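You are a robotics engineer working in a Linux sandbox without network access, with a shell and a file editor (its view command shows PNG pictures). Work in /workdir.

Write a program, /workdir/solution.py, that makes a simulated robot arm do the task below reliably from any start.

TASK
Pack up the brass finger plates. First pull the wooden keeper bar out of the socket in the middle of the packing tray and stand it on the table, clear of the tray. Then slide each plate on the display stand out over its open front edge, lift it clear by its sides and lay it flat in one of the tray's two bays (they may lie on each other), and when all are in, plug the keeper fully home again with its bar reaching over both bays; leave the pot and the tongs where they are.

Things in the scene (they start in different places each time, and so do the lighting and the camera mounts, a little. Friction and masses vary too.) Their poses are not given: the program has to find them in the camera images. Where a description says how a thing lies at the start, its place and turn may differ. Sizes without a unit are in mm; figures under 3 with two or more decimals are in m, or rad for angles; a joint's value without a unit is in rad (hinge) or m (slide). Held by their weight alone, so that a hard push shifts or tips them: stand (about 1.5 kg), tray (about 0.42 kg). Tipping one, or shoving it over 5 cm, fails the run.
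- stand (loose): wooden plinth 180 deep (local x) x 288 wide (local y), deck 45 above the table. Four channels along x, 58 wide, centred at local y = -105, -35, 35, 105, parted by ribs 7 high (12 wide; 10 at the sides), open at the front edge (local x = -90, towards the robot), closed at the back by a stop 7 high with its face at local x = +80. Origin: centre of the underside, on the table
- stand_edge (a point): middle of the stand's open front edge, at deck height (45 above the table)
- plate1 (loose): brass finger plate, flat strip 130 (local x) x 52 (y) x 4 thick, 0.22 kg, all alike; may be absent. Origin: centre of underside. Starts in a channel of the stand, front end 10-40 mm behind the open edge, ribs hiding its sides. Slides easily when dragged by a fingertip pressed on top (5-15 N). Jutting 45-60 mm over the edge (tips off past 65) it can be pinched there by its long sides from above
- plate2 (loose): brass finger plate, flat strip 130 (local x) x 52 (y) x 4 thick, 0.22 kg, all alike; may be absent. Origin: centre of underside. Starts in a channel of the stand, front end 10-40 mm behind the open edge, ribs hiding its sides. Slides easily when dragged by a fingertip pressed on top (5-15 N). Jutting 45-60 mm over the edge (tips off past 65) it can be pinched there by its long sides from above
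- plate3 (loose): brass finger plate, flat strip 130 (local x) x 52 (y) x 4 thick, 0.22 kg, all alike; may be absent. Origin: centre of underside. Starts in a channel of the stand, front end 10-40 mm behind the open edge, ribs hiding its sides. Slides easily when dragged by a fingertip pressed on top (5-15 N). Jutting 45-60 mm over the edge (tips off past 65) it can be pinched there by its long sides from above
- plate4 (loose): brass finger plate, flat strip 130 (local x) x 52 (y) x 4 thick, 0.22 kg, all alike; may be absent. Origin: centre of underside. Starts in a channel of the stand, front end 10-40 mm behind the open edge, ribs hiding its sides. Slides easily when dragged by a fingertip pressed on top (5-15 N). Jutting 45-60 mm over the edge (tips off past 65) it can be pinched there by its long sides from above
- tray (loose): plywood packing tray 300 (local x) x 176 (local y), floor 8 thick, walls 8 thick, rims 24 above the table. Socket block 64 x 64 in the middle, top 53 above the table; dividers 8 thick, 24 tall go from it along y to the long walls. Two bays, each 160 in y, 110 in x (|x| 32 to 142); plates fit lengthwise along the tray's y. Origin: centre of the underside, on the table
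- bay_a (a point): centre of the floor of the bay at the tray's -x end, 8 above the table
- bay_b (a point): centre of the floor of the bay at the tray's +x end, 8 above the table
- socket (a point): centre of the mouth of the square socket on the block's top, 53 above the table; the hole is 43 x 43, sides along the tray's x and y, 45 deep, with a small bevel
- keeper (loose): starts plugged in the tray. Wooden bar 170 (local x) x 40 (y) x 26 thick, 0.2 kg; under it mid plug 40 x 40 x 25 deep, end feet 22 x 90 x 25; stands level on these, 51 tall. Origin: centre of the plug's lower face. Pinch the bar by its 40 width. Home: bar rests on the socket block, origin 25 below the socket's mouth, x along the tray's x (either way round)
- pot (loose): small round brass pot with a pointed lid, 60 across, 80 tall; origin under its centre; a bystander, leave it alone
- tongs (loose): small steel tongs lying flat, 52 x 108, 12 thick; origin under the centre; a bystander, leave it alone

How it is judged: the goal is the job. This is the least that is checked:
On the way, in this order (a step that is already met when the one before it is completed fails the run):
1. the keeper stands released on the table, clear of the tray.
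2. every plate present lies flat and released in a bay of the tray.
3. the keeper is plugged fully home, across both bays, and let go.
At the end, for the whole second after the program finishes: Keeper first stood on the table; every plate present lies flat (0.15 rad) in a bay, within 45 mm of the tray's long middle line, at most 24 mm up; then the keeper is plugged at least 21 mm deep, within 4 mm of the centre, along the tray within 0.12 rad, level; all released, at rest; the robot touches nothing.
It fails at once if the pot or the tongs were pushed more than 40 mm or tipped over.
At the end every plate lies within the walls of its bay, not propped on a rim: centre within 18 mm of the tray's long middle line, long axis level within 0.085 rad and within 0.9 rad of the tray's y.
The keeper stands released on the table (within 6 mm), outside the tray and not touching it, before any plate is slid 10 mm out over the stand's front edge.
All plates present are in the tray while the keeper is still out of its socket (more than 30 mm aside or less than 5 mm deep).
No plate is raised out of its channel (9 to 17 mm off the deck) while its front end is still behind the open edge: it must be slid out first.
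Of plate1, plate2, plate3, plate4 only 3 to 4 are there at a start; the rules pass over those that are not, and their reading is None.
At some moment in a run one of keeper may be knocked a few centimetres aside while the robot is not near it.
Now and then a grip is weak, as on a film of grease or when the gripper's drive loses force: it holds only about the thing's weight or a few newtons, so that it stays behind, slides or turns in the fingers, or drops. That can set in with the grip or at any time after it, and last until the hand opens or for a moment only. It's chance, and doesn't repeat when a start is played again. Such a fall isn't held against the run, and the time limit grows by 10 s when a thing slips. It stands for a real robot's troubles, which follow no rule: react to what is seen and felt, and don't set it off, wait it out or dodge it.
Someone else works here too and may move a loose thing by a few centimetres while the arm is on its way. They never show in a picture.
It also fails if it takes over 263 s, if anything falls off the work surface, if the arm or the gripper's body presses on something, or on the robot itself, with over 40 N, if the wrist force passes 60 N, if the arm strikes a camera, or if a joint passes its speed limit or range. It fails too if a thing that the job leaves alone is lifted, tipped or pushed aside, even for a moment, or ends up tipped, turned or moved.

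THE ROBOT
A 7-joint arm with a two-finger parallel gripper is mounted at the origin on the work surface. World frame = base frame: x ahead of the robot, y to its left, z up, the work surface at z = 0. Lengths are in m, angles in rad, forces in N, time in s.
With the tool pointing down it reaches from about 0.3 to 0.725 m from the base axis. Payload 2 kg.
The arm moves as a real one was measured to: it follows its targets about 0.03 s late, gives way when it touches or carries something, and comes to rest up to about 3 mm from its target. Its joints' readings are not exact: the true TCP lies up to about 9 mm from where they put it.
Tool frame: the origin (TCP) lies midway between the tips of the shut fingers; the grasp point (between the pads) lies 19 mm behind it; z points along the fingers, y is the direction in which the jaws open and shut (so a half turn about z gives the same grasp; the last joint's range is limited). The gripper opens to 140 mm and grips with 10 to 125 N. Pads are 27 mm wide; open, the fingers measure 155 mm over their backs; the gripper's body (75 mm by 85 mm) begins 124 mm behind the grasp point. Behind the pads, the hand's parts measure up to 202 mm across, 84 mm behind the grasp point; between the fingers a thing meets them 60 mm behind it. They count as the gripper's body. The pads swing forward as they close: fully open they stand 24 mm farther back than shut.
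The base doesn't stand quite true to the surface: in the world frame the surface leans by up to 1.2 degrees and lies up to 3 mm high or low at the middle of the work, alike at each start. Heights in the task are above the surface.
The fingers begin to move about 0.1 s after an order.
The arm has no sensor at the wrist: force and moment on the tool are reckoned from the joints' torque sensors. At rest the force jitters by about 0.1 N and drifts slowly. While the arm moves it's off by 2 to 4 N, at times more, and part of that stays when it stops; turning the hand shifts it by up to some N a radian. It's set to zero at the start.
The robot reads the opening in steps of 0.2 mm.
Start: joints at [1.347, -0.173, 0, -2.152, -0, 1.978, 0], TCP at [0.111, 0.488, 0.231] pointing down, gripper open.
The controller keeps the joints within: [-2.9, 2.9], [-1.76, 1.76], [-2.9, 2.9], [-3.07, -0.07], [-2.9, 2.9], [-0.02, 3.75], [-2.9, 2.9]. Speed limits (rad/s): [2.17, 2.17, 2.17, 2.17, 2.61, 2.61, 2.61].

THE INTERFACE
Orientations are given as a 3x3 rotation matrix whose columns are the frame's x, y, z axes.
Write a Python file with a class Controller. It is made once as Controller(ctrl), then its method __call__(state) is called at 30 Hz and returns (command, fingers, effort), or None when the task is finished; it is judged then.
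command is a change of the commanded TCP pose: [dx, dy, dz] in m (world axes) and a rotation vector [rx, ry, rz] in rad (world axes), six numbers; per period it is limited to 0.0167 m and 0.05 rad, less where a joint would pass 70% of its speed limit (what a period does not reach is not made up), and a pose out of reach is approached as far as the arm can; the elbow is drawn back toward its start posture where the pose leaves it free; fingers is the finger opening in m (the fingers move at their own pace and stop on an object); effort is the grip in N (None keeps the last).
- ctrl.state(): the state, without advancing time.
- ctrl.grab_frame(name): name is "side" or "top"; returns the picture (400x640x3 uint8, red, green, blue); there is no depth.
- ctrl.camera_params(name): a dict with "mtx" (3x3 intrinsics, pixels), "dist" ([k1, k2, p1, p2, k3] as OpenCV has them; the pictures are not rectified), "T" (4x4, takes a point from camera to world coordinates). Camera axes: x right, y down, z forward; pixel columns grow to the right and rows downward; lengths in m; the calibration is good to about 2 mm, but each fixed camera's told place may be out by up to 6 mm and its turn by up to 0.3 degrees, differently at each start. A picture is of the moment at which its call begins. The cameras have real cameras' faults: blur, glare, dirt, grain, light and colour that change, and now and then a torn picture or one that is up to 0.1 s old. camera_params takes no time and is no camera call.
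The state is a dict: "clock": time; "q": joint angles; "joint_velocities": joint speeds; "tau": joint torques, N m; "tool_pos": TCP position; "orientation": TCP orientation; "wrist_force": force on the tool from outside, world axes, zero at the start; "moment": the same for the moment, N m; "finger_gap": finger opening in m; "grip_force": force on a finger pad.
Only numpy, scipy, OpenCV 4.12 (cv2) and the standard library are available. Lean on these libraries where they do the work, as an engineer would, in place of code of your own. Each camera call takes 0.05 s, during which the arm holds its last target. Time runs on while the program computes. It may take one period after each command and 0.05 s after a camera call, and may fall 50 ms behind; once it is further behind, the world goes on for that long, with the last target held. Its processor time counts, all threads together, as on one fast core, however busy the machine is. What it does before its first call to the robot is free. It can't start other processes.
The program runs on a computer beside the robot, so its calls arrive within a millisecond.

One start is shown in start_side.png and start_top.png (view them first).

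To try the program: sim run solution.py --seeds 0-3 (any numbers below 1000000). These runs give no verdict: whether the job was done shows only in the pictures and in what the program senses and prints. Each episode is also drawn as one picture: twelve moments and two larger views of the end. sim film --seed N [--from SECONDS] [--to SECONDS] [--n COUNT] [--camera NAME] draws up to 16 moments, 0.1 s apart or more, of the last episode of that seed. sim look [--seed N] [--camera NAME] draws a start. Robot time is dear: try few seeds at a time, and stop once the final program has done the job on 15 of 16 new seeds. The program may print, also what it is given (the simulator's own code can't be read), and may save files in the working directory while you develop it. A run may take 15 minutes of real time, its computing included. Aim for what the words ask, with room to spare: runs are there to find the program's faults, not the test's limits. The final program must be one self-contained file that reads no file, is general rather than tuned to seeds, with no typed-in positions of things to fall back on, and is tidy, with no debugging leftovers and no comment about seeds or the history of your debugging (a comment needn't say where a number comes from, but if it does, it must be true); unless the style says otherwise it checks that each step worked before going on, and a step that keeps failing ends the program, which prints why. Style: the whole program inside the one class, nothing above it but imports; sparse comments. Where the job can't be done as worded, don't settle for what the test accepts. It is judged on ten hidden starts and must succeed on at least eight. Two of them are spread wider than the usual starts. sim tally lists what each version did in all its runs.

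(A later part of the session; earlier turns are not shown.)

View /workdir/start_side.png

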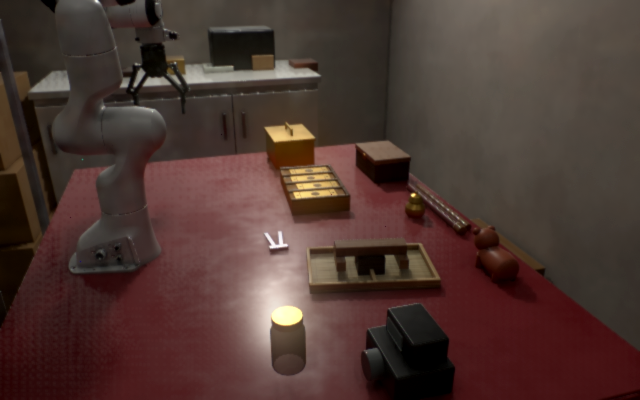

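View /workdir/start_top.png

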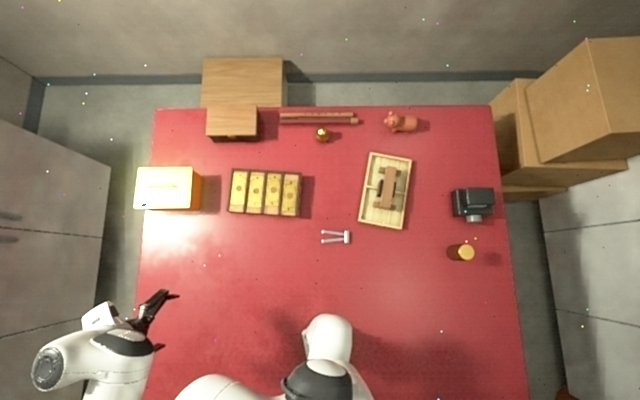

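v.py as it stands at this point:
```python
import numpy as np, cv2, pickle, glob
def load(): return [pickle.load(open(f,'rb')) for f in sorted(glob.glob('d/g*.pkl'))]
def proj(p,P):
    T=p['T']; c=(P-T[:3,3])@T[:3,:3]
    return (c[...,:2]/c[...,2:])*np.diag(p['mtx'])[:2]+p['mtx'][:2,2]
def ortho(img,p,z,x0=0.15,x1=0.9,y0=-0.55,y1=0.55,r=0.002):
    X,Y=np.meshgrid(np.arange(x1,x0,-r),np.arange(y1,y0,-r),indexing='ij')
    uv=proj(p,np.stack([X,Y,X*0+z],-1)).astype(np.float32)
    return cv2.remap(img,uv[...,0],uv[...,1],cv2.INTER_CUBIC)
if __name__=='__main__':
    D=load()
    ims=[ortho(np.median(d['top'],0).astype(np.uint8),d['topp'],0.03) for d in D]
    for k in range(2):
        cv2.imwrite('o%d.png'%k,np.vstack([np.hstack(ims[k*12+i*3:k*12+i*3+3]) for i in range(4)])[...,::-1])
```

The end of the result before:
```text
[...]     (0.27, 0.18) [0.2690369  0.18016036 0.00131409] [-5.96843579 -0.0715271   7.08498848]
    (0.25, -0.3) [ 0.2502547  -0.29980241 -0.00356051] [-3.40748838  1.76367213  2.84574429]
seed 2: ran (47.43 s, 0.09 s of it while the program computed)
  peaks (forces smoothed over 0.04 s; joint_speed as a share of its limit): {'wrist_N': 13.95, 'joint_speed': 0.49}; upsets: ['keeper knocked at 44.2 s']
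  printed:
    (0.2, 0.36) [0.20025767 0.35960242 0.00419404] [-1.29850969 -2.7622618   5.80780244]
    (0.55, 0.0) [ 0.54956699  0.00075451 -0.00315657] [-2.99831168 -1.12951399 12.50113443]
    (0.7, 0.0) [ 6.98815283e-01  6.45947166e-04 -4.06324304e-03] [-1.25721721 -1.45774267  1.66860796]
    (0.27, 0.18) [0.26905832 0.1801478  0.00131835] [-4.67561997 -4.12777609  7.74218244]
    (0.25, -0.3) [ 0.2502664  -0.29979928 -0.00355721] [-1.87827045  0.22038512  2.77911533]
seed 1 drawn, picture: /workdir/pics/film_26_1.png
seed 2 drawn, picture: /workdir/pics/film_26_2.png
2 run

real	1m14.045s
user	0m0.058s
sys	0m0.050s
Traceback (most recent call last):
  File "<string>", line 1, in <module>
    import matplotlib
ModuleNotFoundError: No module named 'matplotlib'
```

```bash
cd /workdir; cat > pl.py <<'E'
import numpy as np, cv2
def plot(t,groups,fn,W=1800,H=220):
    out=[]
    for name,Y in groups:
        Y=np.array(Y,float).reshape(len(t),-1); im=np.full((H,W,3),255,np.uint8)
        lo,hi=Y.min(),Y.max(); hi+=1e-9
        X=((t-t[0])/(t[-1]-t[0])*(W-60)+55)
        for v in np.linspace(lo,hi,6):
            y=int(H-12-(v-lo)/(hi-lo)*(H-30)); cv2.line(im,(55,y),(W,y),(220,220,220)); cv2.putText(im,'%.1f'%v,(0,y+4),0,0.4,(0,0,0))
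        for v in np.arange(np.ceil(t[0]),t[-1],max(1,round((t[-1]-t[0])/30))):
            x=int((v-t[0])/(t[-1]-t[0])*(W-60)+55); cv2.line(im,(x,0),(x,H),(230,230,230)); cv2.putText(im,'%d'%v,(x,H-1),0,0.35,(0,0,0))
        for k in range(Y.shape[1]):
            cv2.polylines(im,[np.c_[X,H-12-(Y[:,k]-lo)/(hi-lo)*(H-30)].astype(np.int32)],False,[(0,0,220),(0,160,0),(220,0,0),(0,0,0)][k%4],1,cv2.LINE_AA)
        cv2.putText(im,name,(60,12),0,0.5,(0,0,0)); out.append(im)
    cv2.imwrite(fn,np.vstack(out))
E
cat > a1.py <<'E'
from pl import *; import pickle,glob
L,I=pickle.load(open(sorted(glob.glob('d/t*.pkl'))[0],'rb'))
g=lambda k:np.array([l[k] for l in L])
t=g('clock'); e=(g('tool_pos')-g('tool_pos')[0]-g('cmd'))*1e3
plot(t,[('pos',g('tool_pos')*1e3),('err',e.clip(-6,6)),('F',g('wrist_force')),('M',g('moment')),('gap',g('finger_gap')*1e3),('grip',g('grip_force'))],'o0.png')
i=[k for k,l in enumerate(L) if l['tag']!='move' and 10<l['clock']<18]
for k in i[::2]: print(L[k]['tag'],(g('tool_pos')[k]*1e3).round(1),e[k].round(1),L[k]['wrist_force'].round(1))
cv2.imwrite('o1.png',np.vstack([np.hstack([m[1][n][0] for n in ('top','side')]) for m in (I[1],I[2],I[4],I[5])])[...,::-1])
E
python3 a1.py
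```

View /workdir/o0.png

View /workdir/o1.png

```text
down [550.    0.7  30.8] [-0.2  1.6  1. ] [-0.3 -2.1  0.4]
down [549.8   0.8  30.4] [-0.4  1.7  1.6] [-0.2 -2.   0.8]
down [549.3   0.8  29.6] [-0.9  1.7  1.8] [ 0.6 -2.6  0.7]
down [549.1   0.8  28.5] [-1.1  1.7  1.6] [-0.  -2.2 -0.2]
down [549.3   0.7  27.3] [-0.9  1.6  1.5] [-0.2 -1.6 -0.5]
down [549.4   0.8  26.2] [-0.8  1.6  1.4] [ 0.1 -1.9 -0. ]
down [549.4   0.8  25.2] [-0.8  1.7  1.4] [-0.1 -1.6 -0. ]
down [549.3   0.8  24.3] [-0.8  1.7  1.5] [ 0.  -1.7  0.1]
down [549.3   0.8  23.4] [-0.8  1.7  1.5] [-0.5 -2.4  0.1]
down [549.3   0.7  22.4] [-0.8  1.6  1.6] [-0.  -2.5 -0.5]
down [549.3   0.8  21.3] [-0.8  1.7  1.5] [-0.3 -2.3 -0.3]
down [549.3   0.7  20.3] [-0.8  1.6  1.4] [-1.1 -2.8 -0.1]
down [549.4   0.7  19.3] [-0.8  1.6  1.5] [-1.2 -3.1  0.6]
down [549.3   0.8  18.3] [-0.8  1.6  1.4] [-1.1 -2.3  0.2]
down [549.3   0.7  17.3] [-0.8  1.6  1.5] [-2.  -2.5  0.8]
down [549.3   0.7  16.3] [-0.8  1.6  1.5] [-1.7 -2.4  0.3]
down [549.3   0.7  15.3] [-0.8  1.6  1.5] [-1.5 -2.4  0.6]
down [549.4   0.7  14.3] [-0.8  1.6  1.5] [-1.2 -2.  -0.4]
down [549.4   0.7  13.3] [-0.8  1.6  1.5] [-1.1 -2.4  0.3]
down [549.3   0.7  12.3] [-0.8  1.6  1.5] [-1.7 -2.6  0.8]
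down [549.4   0.7  11.3] [-0.8  1.6  1.5] [-2.3 -2.3  0.2]
down [549.4   0.7  10.3] [-0.8  1.6  1.5] [-2.  -2.   0.7]
down [549.4   0.7   9.3] [-0.8  1.6  1.5] [-1.8 -2.3  0.5]
down [549.4   0.7   8.3] [-0.8  1.6  1.5] [-2.3 -3.1  0.4]
down [549.4   0.7   7.3] [-0.8  1.6  1.5] [-2.3 -2.4  0.7]
down [549.4   0.7   6.3] [-0.8  1.6  1.5] [-2.7 -2.   0.3]
down [549.4   0.7   5.3] [-0.8  1.6  1.5] [-1.2 -1.7  0.3]
down [549.3   0.7   4.3] [-0.8  1.6  1.5] [-1.  -1.9 -0.2]
down [549.4   0.7   3.3] [-0.8  1.6  1.5] [-0.6 -1.6 -1. ]
down [549.4   0.7   2.3] [-0.8  1.6  1.5] [-0.4 -1.9 -0.6]
down [549.4   0.7   1.3] [-0.8  1.6  1.5] [-0.1 -1.7 -0.5]
down [5.494e+02 7.000e-01 3.000e-01] [-0.8  1.6  1.5] [-0.5 -1.4 -0.9]
down [549.4   0.7  -0.7] [-0.8  1.6  1.5] [-0.8 -1.7 -1.4]
down [549.4   0.7  -1.7] [-0.8  1.6  1.5] [-0.5 -1.5 -0.9]
down [549.4   0.7  -2.7] [-0.8  1.6  1.5] [ 0.3 -1.6 -0.6]
down [549.7   0.7  -2.9] [-0.5  1.6  2.3] [ 0.1 -1.1 -0.3]
down [549.7   0.7  -3. ] [-0.5  1.6  3.2] [-1.6 -1.2  3.7]
down [549.7   0.7  -3. ] [-0.5  1.6  4.1] [-2.  -1.1  6.1]
down [549.6   0.7  -3.1] [-0.6  1.6  5.1] [-2.5 -1.2  8.5]
down [549.6   0.7  -3.1] [-0.6  1.6  6.1] [-2.7 -1.4 10. ]
hold [549.6   0.7  -3.2] [-0.6  1.6  6. ] [-2.7 -1.2 11.3]
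hold [549.5   0.7  -3.2] [-0.6  1.6  6. ] [-3.  -1.2 12.5]
hold [549.5   0.7  -3.2] [-0.6  1.6  6. ] [-3.  -1.1 12.6]
hold [549.5   0.8  -3.2] [-0.6  1.6  6. ] [-2.9 -1.2 12.5]
hold [549.6   0.8  -3.2] [-0.6  1.6  6. ] [-3.  -1.1 12.5]
drag [549.4   0.7  -3.2] [1.3 1.6 6. ] [-1.5 -0.9 11.1]
drag [549.3   0.7  -3.2] [3.2 1.6 6. ] [ 0.1 -0.6 10.7]
drag [549.2   0.8  -3.2] [5.  1.7 6. ] [ 1.3 -0.6  9.7]
drag [549.    0.8  -3.2] [6.9 1.7 6. ] [2.7 0.2 8.7]
drag [548.8   0.7  -3.2] [8.7 1.6 6. ] [ 4.2 -0.2  7.7]
drag [548.7   0.8  -3.2] [10.5  1.7  6. ] [ 6.5 -0.5  7.4]
drag [548.1   0.8  -3.1] [11.9  1.7  6. ] [7.3 0.  7. ]
drag [546.4   0.8  -3.1] [12.2  1.7  6.1] [7.8 0.1 7.4]
drag [543.9   0.7  -3.1] [11.7  1.6  6.1] [ 7.8 -0.6  8.2]
drag [541.6   0.7  -3.1] [11.4  1.6  6.1] [6.7 0.3 9.1]
```

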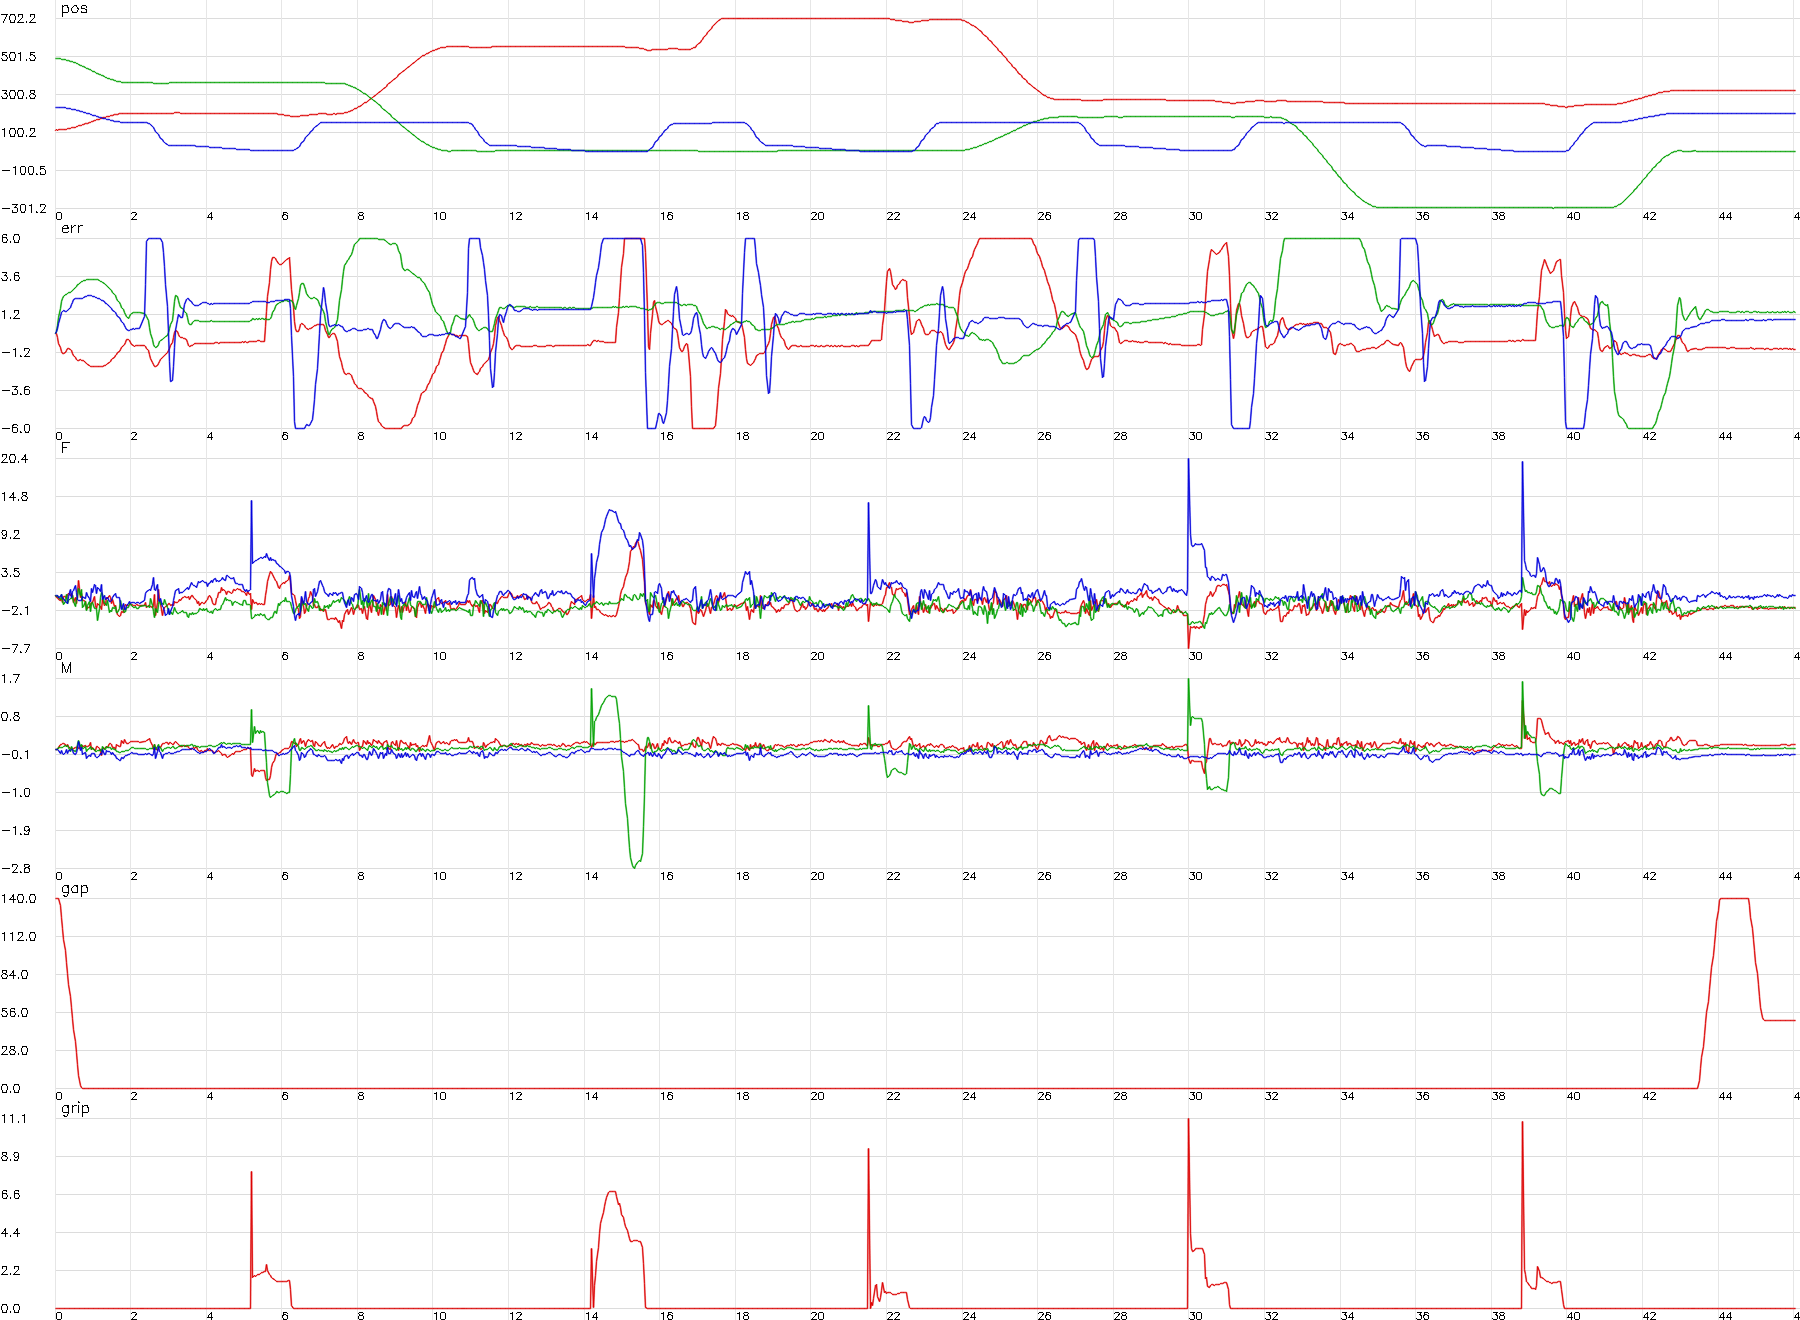

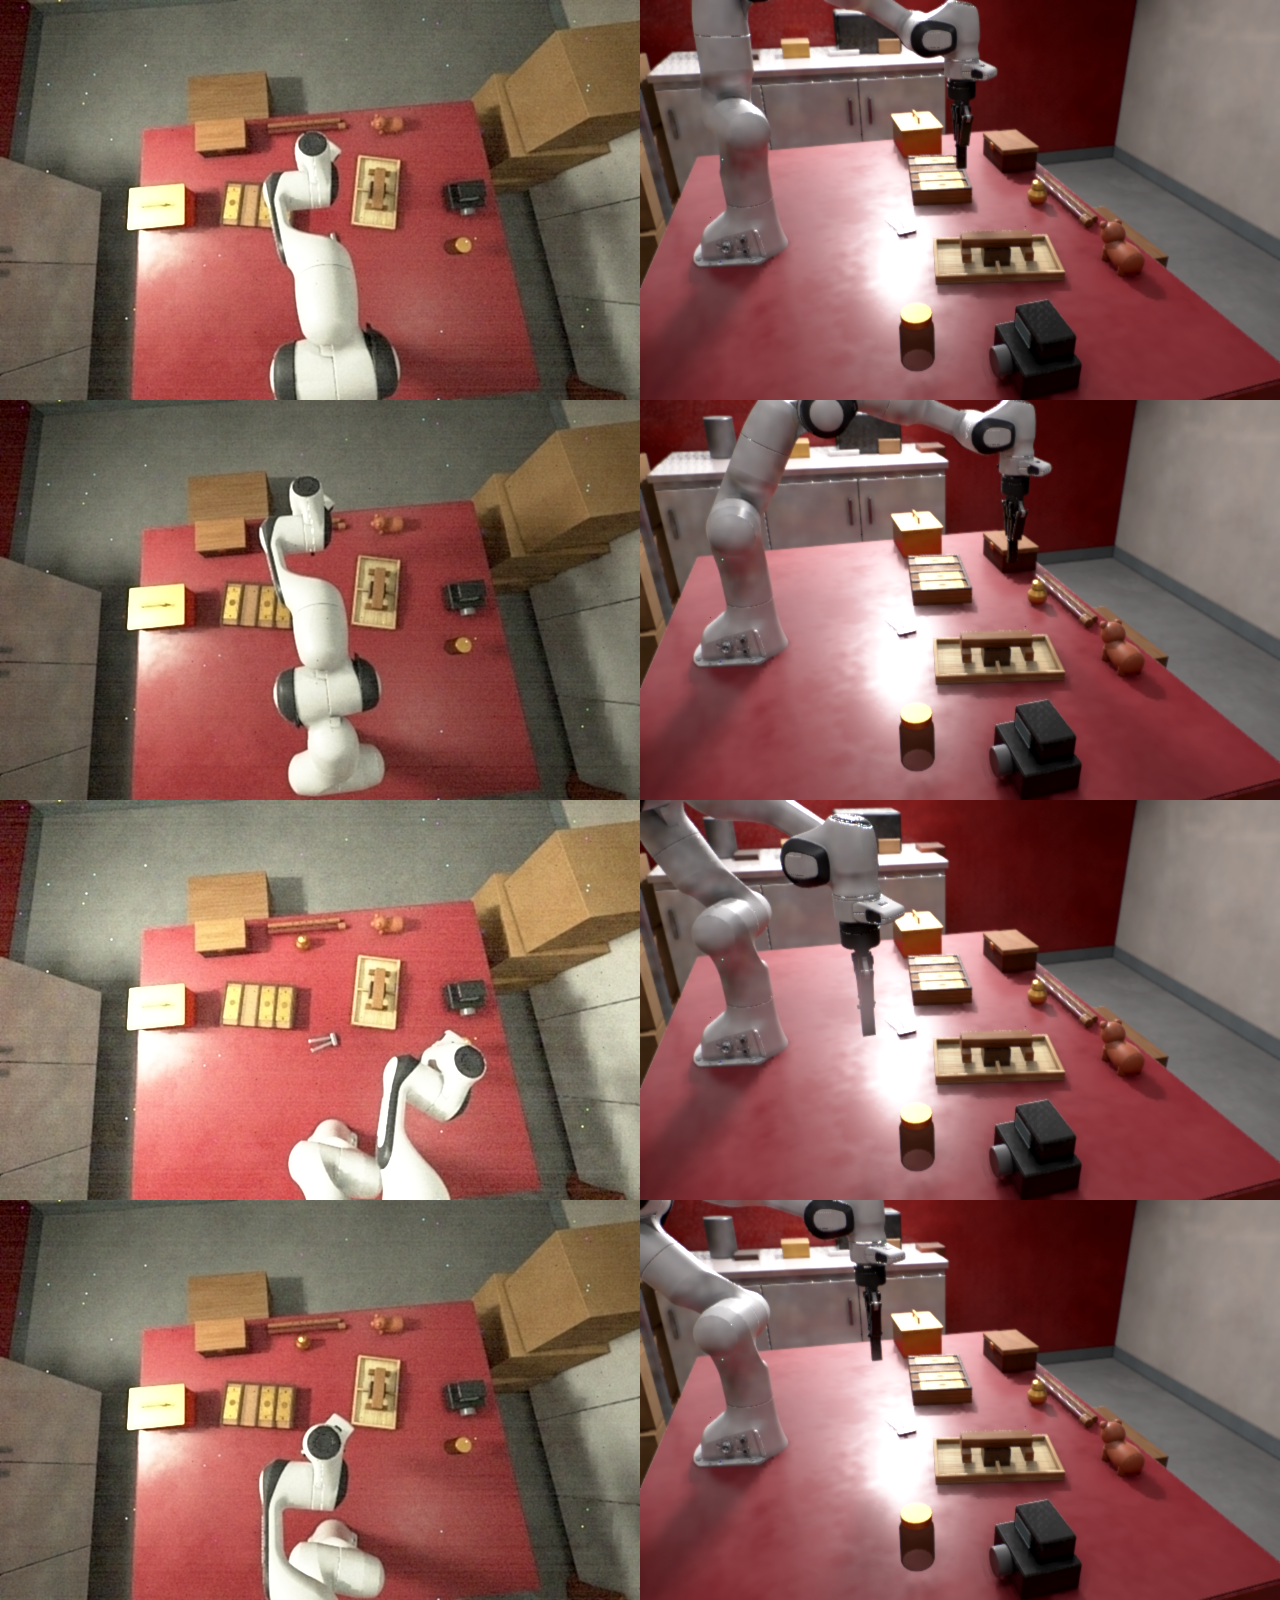

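```bash
cd /workdir; cat > vis.py <<'E'
import itertools

import cv2
import numpy as np
from scipy.ndimage import map_coordinates, maximum_filter
from scipy.optimize import least_squares
from scipy.spatial.transform import Rotation


class Controller:
    # Shapes are lists of boxes: centre x, y, half length, half width, bottom, top (mm).
    SHAPES = {
        "tray": [(0, 84, 150, 4, 0, 24), (0, -84, 150, 4, 0, 24), (146, 0, 4, 80, 0, 24), (-146, 0, 4, 80, 0, 24),
                 (0, 56, 4, 24, 8, 24), (0, -56, 4, 24, 8, 24), (0, 0, 32, 32, 8, 53), (0, 0, 142, 80, 0, 8)],
        "keeper": [(0, 0, 85, 20, 25, 51), (0, 0, 20, 20, 0, 25), (74, 0, 11, 45, 0, 25), (-74, 0, 11, 45, 0, 25)],
        "stand": [(0, 0, 90, 144, 0, 45), (85, 0, 5, 144, 45, 52), (-5, 139, 85, 5, 45, 52), (-5, -139, 85, 5, 45, 52),
                  (-5, 70, 85, 6, 45, 52), (-5, 0, 85, 6, 45, 52), (-5, -70, 85, 6, 45, 52)],
        "plate": [(0, 0, 65, 26, 0, 4)],
    }
    FACE = {"tray": 0.024, "keeper": 0.051, "stand": 0.050, "plate": 0.004}
    CHANNELS = (-0.105, -0.035, 0.035, 0.105)
    SURFACE_LEAN = (0.011, 0.0077, 0.0)
    SURFACE_HEIGHT = 0.0013
    CAMERAS = ("top", "side")

    def __init__(self, ctrl):
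        self.ctrl = ctrl
        self.lean = Rotation.from_rotvec(self.SURFACE_LEAN)
        self.boxes = {k: np.array([[(x - a, y - b, z0), (x + a, y + b, z1)] for x, y, a, b, z0, z1 in v]) / 1000
                      for k, v in self.SHAPES.items()}
        self.edges = {k: self.edge_samples(b) for k, b in self.boxes.items()}
        self.cams = {}
        for name in self.CAMERAS:
            p = ctrl.camera_params(name)
            self.cams[name] = dict(K=np.array(p["mtx"]), dist=np.array(p["dist"]), pos=self.to_surface(p["T"][:3, 3]),
                                   R=self.lean.inv().as_matrix() @ p["T"][:3, :3])
        self.images = {}

    def to_surface(self, p):
        return self.lean.inv().apply(np.array(p) - [0, 0, self.SURFACE_HEIGHT])

    @staticmethod
    def turn(yaw):
        c, s = np.cos(yaw), np.sin(yaw)
        return np.array([[c, -s, 0], [s, c, 0], [0, 0, 1]])

    def placed(self, pose, points):
        return np.asarray(points) @ self.turn(pose[3]).T + pose[:3]

    def local(self, pose, points):
        return (np.asarray(points) - pose[:3]) @ self.turn(pose[3])

    @staticmethod
    def edge_samples(boxes):
        rows = []
        for box, axis in itertools.product(boxes, range(3)):
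            n = int((box[1, axis] - box[0, axis]) / 0.008)
            u, v = [k for k in range(3) if k != axis]
            for i, j, t in itertools.product((0, 1), (0, 1), (np.arange(n) + 0.5) / max(n, 1)):
                p = box[0] + t * (box[1] - box[0])
                p[u], p[v] = box[i, u], box[j, v]
                rows.append([*p, *np.eye(3)[axis], axis < 2 and j == 1])
        rows = np.array(rows)
        # An edge of a box is an edge of the solid where one or three of the four quadrants round it are filled.
        d = rows[:, 3:6]
        filled = sum(((q[:, None] > boxes[:, 0]) & (q[:, None] < boxes[:, 1])).all(2).any(1).astype(int)
                     for q in (rows[:, :3] + 5e-4 * (a * np.roll(d, 1, 1) + b * np.roll(d, 2, 1))
                               for a in (-1, 1) for b in (-1, 1)))
        rows = rows[filled % 2 == 1]
        return rows[:, :3], rows[:, 3:6], rows[:, 6] > 0

    def project(self, cam, points, tweak=None):
        c = self.cams[cam]
        R, pos = c["R"], c["pos"]
        if tweak is not None:
            R, pos = cv2.Rodrigues(tweak[3:])[0] @ R, pos + tweak[:3]
        p = (points - pos) @ R
        return p[..., :2] / p[..., 2:] * np.diag(c["K"])[:2] + c["K"][:2, 2]

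    def photograph(self, cams=CAMERAS):
        mix = np.float32([[0.3, 0.5, 0.2], [0.8, -0.8, 0], [0, 0.8, -0.8]])
        for cam in cams:
            a, b, c = (self.ctrl.grab_frame(cam) for _ in range(3))
            median = np.maximum(np.minimum(a, b), np.minimum(np.maximum(a, b), c))
            if self.cams[cam]["dist"].any():
                median = cv2.undistort(median, self.cams[cam]["K"], self.cams[cam]["dist"])
            self.images[cam] = cv2.transform(median.astype(np.float32), mix)

    def sample(self, cam, uv):
        uv = uv.astype(np.float32)
        return cv2.remap(self.images[cam], uv[..., 0], uv[..., 1], cv2.INTER_CUBIC, borderMode=cv2.BORDER_REPLICATE)

    def plan_view(self, cam, xs, ys, z):
        x, y = np.meshgrid(xs, ys, indexing="ij")
        return self.sample(cam, self.project(cam, np.dstack([x, y, np.full_like(x, z)])))

    def hidden(self, cam, points, things):
        out = np.zeros(len(points), bool)
        for kind, pose in things:
            p = self.local(pose, points)
            ray = self.local(pose, self.cams[cam]["pos"]) - p
            for box in self.boxes[kind]:
                t = (box[:, None] + [[[3e-4]], [[-3e-4]]] - p) / ray
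                out |= np.maximum(t.min(0).max(1), 0) < t.max(0).min(1)
        return out

    def search(self, kind, centre, reach, yaws, cams=CAMERAS, count=1):
        """Poses at which the outline of a thing's upper face best matches the edge directions in plan view."""
        step = 0.004
        points, dirs, upper = self.edges[kind]
        keep = upper & (abs(points[:, 2] - self.FACE[kind]) < 0.006)
        points, dirs = points[keep], dirs[keep]
        half = int(np.linalg.norm(points[:, :2], axis=1).max() / step) + 2
        xs, ys = (c + step * np.arange(-n, n + 1) for c, n in zip(centre, (np.array(reach) / step).astype(int) + half))
        fields = []
        for cam in cams:
            view = cv2.GaussianBlur(self.plan_view(cam, xs, ys, centre[2] + self.FACE[kind]), None, 0.6)
            gx, gy = np.gradient(view, axis=(0, 1))
            xx, yy, xy = (gx * gx).sum(2), (gy * gy).sum(2), (gx * gy).sum(2)
            norm = 0.5 * (xx + yy) + 0.5 * cv2.GaussianBlur(xx + yy, None, 2.5) + 2.0
            fields.append(cv2.GaussianBlur(np.dstack([yy - xx, -2 * xy]) / norm[..., None], None, 0.7))
        scores = []
        for yaw in yaws:
            cell = np.rint(points @ self.turn(yaw).T / step).astype(int) + half
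            angle = 2 * (yaw + np.arctan2(dirs[:, 1], dirs[:, 0]))
            template = np.zeros((2 * half + 1, 2 * half + 1, 2), np.float32)
            np.add.at(template, (cell[:, 0], cell[:, 1]), np.c_[np.cos(angle), np.sin(angle)] / len(cell))
            maps = [cv2.matchTemplate(f, template, cv2.TM_CCORR) for f in fields]
            slack = np.ones((3, 3 if self.aligned else 11), np.uint8)
            scores.append((maps[0] + sum(0.8 * cv2.dilate(m, slack) + 0.2 * m for m in maps[1:])) / len(maps))
        scores = np.array(scores)
        found = []
        for _ in range(count):
            k, i, j = np.unravel_index(scores.argmax(), scores.shape)
            found.append(np.array([xs[i + half], ys[j + half], centre[2], yaws[k]]))
            self.dbg = scores[k, i, j]
            scores[max(k - 4, 0):k + 5, max(i - 4, 0):i + 5, max(j - 4, 0):j + 5] = -1
        return found

    def match_edges(self, cam, kind, pose, others, width):
        """Visible model edge points, their image normals, and the place and strength of the image edge near each."""
        points, dirs, upper = self.edges[kind]
        keep = ~self.hidden(cam, self.placed(pose, points), [(kind, pose), *others]) & (upper | (cam == "side"))
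        points, dirs = points[keep], dirs[keep]
        uv = self.project(cam, self.placed(pose, points))
        along = self.project(cam, self.placed(pose, points + 0.002 * dirs)) - uv
        along /= np.linalg.norm(along, axis=1, keepdims=True)
        normal = along[:, ::-1] * [1, -1]
        offsets = np.arange(-5.5, 5.6, 0.5)
        line = uv[:, None] + offsets[:, None] * normal[:, None]
        profile = sum(self.sample(cam, line + k * along[:, None]) for k in (-1, 0, 1)) / 3
        slope = np.linalg.norm(profile[:, 2:] - profile[:, :-2], axis=2)
        left, mid, right = slope[:, :-2], slope[:, 1:-1], slope[:, 2:]
        at = offsets[2:-2] + 0.25 * (left - right) / np.minimum(left + right - 2 * mid, -1e-6)
        strength = mid / (0.6 * mid + 0.4 * slope.max(1, keepdims=True) + 5.0)
        merit = np.where((mid >= left) & (mid > right), strength * np.exp(-0.5 * (at / width) ** 2), 0)
        best = np.arange(len(uv)), merit.argmax(1)
        return points, normal, (uv * normal).sum(1) + np.clip(at[best], -5, 5), merit[best]

    def refine(self, kind, pose, others=(), cams=CAMERAS, widths=(2.0, 1.2, 0.8, 0.8)):
        """Pose fitted to the image edges, and the share of the model's edges found there by each camera."""
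        pose = pose.copy()
        for width in widths:
            matches = {cam: self.match_edges(cam, kind, pose, others, width) for cam in cams}

            def residuals(d):
                trial = pose + [d[0], d[1], 0, d[2]]
                return np.concatenate([self.edge_errors(cam, trial, m) for cam, m in matches.items()] + [d * 30])

            d = least_squares(residuals, np.zeros(3), loss="soft_l1", f_scale=0.3, x_scale=[1, 1, 10], max_nfev=5).x
            pose += [d[0], d[1], 0, d[2]]
        return pose, np.array([m[3].mean() for m in matches.values()])

    def edge_errors(self, cam, pose, match, tweak=None):
        points, normal, target, weight = match
        return weight * ((self.project(cam, self.placed(pose, points), tweak) * normal).sum(1) - target)

    aligned = False
E
cat > h.py <<'E'
from v import *
import time, importlib, sys
class Fake:
    def __init__(s,d): s.d=d; s.k={'top':0,'side':0}
    def camera_params(s,n): return s.d[n+'p']
    def grab_frame(s,n): s.k[n]+=1; return s.d[n][(s.k[n]-1)%len(s.d[n])]
def overlay(c,img,cam,things,size=110,z=4,centre=None):
    u=c.project(cam,(things[0][1][:3] if centre is None else centre)+[0,0,0.03]).astype(int)-[size//2,size*4//10]
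    im=cv2.resize(img[u[1]:u[1]+size*8//10,u[0]:u[0]+size],None,fx=z,fy=z,interpolation=cv2.INTER_CUBIC)
    for k,p in things:
        P=c.placed(p,c.edges[k][0]); P=P[~c.hidden(cam,P,things)&(c.edges[k][2]|(cam=='side'))]
        for q in (c.project(cam,P)-u+0.5)*z-0.5: cv2.circle(im,tuple(np.rint(q).astype(int).tolist()),1,(0,255,255),-1)
    return im
E
cat > e1.py <<'E'
from h import *; from vis import Controller
np.set_printoptions(precision=2,suppress=True,linewidth=200)
D=load(); out=[]; R=[]
for i,d in enumerate(D):
    c=Controller(Fake(d)); c.photograph(); t=time.process_time(); row=[]; res={}
    for kind in ('tray','stand'):
        p=c.search(kind,(0.55,0,0),(0.2,0.48),np.arange(-1.55,1.56,0.05))[0]; s=c.dbg
        oth=[('keeper',p+[0,0,0.028,0])] if kind=='tray' else []
        a,qa=c.refine(kind,p,oth,('top',))
        b=c.search(kind,a,(0.012,0.03),[a[3]],('side',))[0]
        b,qb=c.refine(kind,b,oth,('side',))
        res[kind]=(a,b)
        print(i,kind,'%.2f'%s,a[[0,1,3]],(b-a)[[0,1,3]]*1e3,qa,qb,end=' | ')
        for cam,p in (('top',a),('side',b)):
            th=[(kind,p)]
            if kind=='tray':
                k,q=c.refine('keeper',p+[0,0,0.028,0],th,(cam,)); th.append(('keeper',k)); print(c.local(p,k[:3])[:2]*1e3,q,end='')
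            row.append(overlay(c,d[cam][1],cam,th,110 if cam=='top' else 146,4 if cam=='top' else 3)[:348,:436])
        print()
    out.append(np.hstack(row)); R.append(res)
print(time.process_time()-t)
pickle.dump(R,open('R.pkl','wb'))
cv2.imwrite('o0.png',np.vstack([out[i] for i in (0,1,6,11)])[...,::-1])
E
python3 e1.py
```

View /workdir/o0.png

```text
0 tray 0.67 [ 0.55  0.27 -0.05] [  4.53 -16.13  -4.97] [0.57] [0.61] | [-3.24  6.3 ] [0.65][-0.05 -1.29] [0.67]
0 stand 0.79 [ 0.54 -0.24  0.18] [  7.38 -19.05  -5.84] [0.63] [0.67] | 
1 tray 0.68 [ 0.57 -0.24  0.18] [-5.83 -3.05  0.63] [0.59] [0.65] | [-0.3  2.1] [0.64][ 0.94 -0.04] [0.69]
1 stand 0.78 [ 0.57  0.24 -0.17] [-5.71 -1.31  6.32] [0.54] [0.61] | 
2 tray 0.74 [ 0.57 -0.24 -0.22] [-1.92  7.95  8.21] [0.6] [0.67] | [-0.14  0.85] [0.65][0.54 0.52] [0.73]
2 stand 0.79 [ 0.55  0.25 -0.16] [-2.19  9.36  2.77] [0.68] [0.63] | 
3 tray 0.66 [0.57 0.26 0.1 ] [ -1.1  -16.26  -4.64] [0.69] [0.6] | [-0.02 -0.68] [0.65][ 1.2  -0.76] [0.54]
3 stand 0.81 [ 0.55 -0.26  0.14] [-1.52 -0.39  6.35] [0.62] [0.56] | 
4 tray 0.76 [ 0.49 -0.15 -0.17] [ 1.26 -0.86 10.61] [0.69] [0.62] | [-0.68 -0.06] [0.69][1.62 0.15] [0.69]
4 stand 0.75 [ 0.54  0.31 -0.44] [-0.87  2.84 15.99] [0.59] [0.55] | 
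5 tray 0.67 [ 0.57  0.26 -0.25] [ 0.42  9.46 15.4 ] [0.6] [0.62] | [-2.62 -0.27] [0.62][0.17 4.13] [0.72]
5 stand 0.86 [ 0.53 -0.26 -0.09] [3.87 3.48 3.66] [0.67] [0.57] | 
6 tray 0.66 [0.48 0.36 0.24] [ 8.51  5.37 -8.25] [0.68] [0.56] | [ 0.48 -0.94] [0.64][1.17 2.68] [0.63]
6 stand 0.76 [ 0.46 -0.2   0.07] [5.39 8.35 2.05] [0.55] [0.52] | 
7 tray 0.70 [0.56 0.27 0.16] [-3.43  4.05 -1.17] [0.66] [0.64] | [-1.92 -0.1 ] [0.66][1.95 2.82] [0.63]
7 stand 0.85 [ 0.55 -0.24 -0.11] [-2.05  7.49  5.24] [0.58] [0.62] | 
8 tray 0.71 [ 0.46  0.19 -0.21] [ -3.11 -13.91   1.52] [0.72] [0.61] | [ 0.11 -0.96] [0.66][0.2  1.45] [0.74]
8 stand 0.82 [ 0.61 -0.19  0.47] [-1.7  -6.99  2.84] [0.63] [0.59] | 
9 tray 0.62 [ 0.54 -0.27  0.11] [ -4.03   9.92 -12.21] [0.45] [0.63] | [6.04 2.34] [0.47][1.79 0.26] [0.64]
9 stand 0.73 [0.56 0.24 0.02] [-12.24   4.98   0.56] [0.73] [0.58] | 
10 tray 0.74 [ 0.55 -0.25 -0.09] [ 1.87 11.52  1.38] [0.61] [0.56] | [-0.52  0.88] [0.65][1.12 1.15] [0.66]
10 stand 0.79 [ 0.57  0.25 -0.07] [ 0.81 17.87  5.15] [0.72] [0.6] | 
11 tray 0.72 [ 0.53 -0.24 -0.19] [9.39 8.65 3.45] [0.51] [0.63] | [-1.14  2.91] [0.59][0.17 2.31] [0.73]
11 stand 0.60 [ 0.53  0.25 -0.19] [ 9.47  9.93 -6.76] [0.38] [0.58] | 
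12 tray 0.68 [ 0.44  0.37 -0.2 ] [-3.12 -0.27  5.67] [0.64] [0.66] | [ 7.39 -0.43] [0.69][0.09 1.47] [0.73]
12 stand 0.86 [ 0.54 -0.21  0.02] [-5.16  3.48 10.79] [0.72] [0.61] | 
13 tray 0.67 [ 0.57  0.27 -0.25] [-8.21 -2.77  0.12] [0.65] [0.68] | [-0.68  0.21] [0.64][0.44 1.03] [0.68]
13 stand 0.77 [ 0.54 -0.24 -0.1 ] [-6.16  0.81  2.58] [0.62] [0.54] | 
14 tray 0.68 [0.56 0.25 0.11] [  5.65 -14.9    0.45] [0.62] [0.57] | [ 6.96 -0.77] [0.63][1.94 1.1 ] [0.63]
14 stand 0.79 [ 0.56 -0.25  0.15] [-1.94 -7.99  3.27] [0.68] [0.57] | 
15 tray 0.71 [0.54 0.23 0.04] [  6.32  -3.45 -13.1 ] [0.6] [0.6] | [7.47 6.65] [0.68][0.56 1.67] [0.59]
15 stand 0.83 [ 0.57 -0.24 -0.03] [-1.56 -4.66 -1.18] [0.68] [0.59] | 
16 tray 0.71 [0.55 0.24 0.18] [2.47 2.1  4.89] [0.63] [0.64] | [ 0.13 -0.26] [0.7][1.33 4.81] [0.7]
16 stand 0.84 [ 0.56 -0.27 -0.06] [  2.85   3.26 -17.42] [0.68] [0.47] | 
17 tray 0.71 [ 0.54 -0.25  0.06] [ 4.11 -5.26  0.63] [0.62] [0.62] | [-1.26  1.51] [0.67][0.41 0.38] [0.66]
17 stand 0.82 [ 0.56  0.24 -0.05] [ 2.92 -2.33  3.36] [0.69] [0.62] | 
18 tray 0.72 [ 0.54 -0.26 -0.09] [1.96 7.94 3.23] [0.58] [0.63] | [-1.85  1.54] [0.63][0.65 0.28] [0.58]
18 stand 0.76 [ 0.56  0.24 -0.17] [  5.55  13.66 -22.64] [0.71] [0.6] | 
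19 tray 0.70 [0.55 0.27 0.02] [-11.19  -4.13  -4.51] [0.69] [0.52] | [-0.45 -0.52] [0.66][-1.35  4.08] [0.48]
19 stand 0.81 [ 0.55 -0.24 -0.18] [-1.52 -4.52  4.5 ] [0.59] [0.57] | 
20 tray 0.64 [ 0.56  0.26 -0.23] [ -4.3  -10.89   0.71] [0.65] [0.66] | [-2.82 -0.76] [0.7][-0.02  0.98] [0.67]
20 stand 0.84 [ 0.55 -0.26  0.19] [-1.62  0.3   7.66] [0.65] [0.6] | 
21 tray 0.65 [ 0.56 -0.25  0.2 ] [-6.13 -3.23 -3.91] [0.52] [0.59] | [5.37 1.95] [0.41][ 0.57 -1.01] [0.64]
21 stand 0.75 [0.55 0.27 0.13] [ -9.55 -15.64  -4.7 ] [0.7] [0.66] | 
22 tray 0.61 [ 0.61  0.16 -0.02] [-0.65  7.44 -2.75] [0.54] [0.59] | [-3.07 -2.52] [0.63][0.51 2.08] [0.72]
22 stand 0.81 [ 0.55 -0.32 -0.27] [2.66 6.19 4.51] [0.58] [0.56] | 
23 tray 0.71 [ 0.54 -0.26  0.09] [-7.87  6.67  1.28] [0.51] [0.67] | [-1.78  7.99] [0.69][ 0.61 -0.09] [0.69]
23 stand 0.77 [ 0.54  0.25 -0.02] [-11.6    2.89   7.23] [0.66] [0.68] | 
5.813973756999985
```

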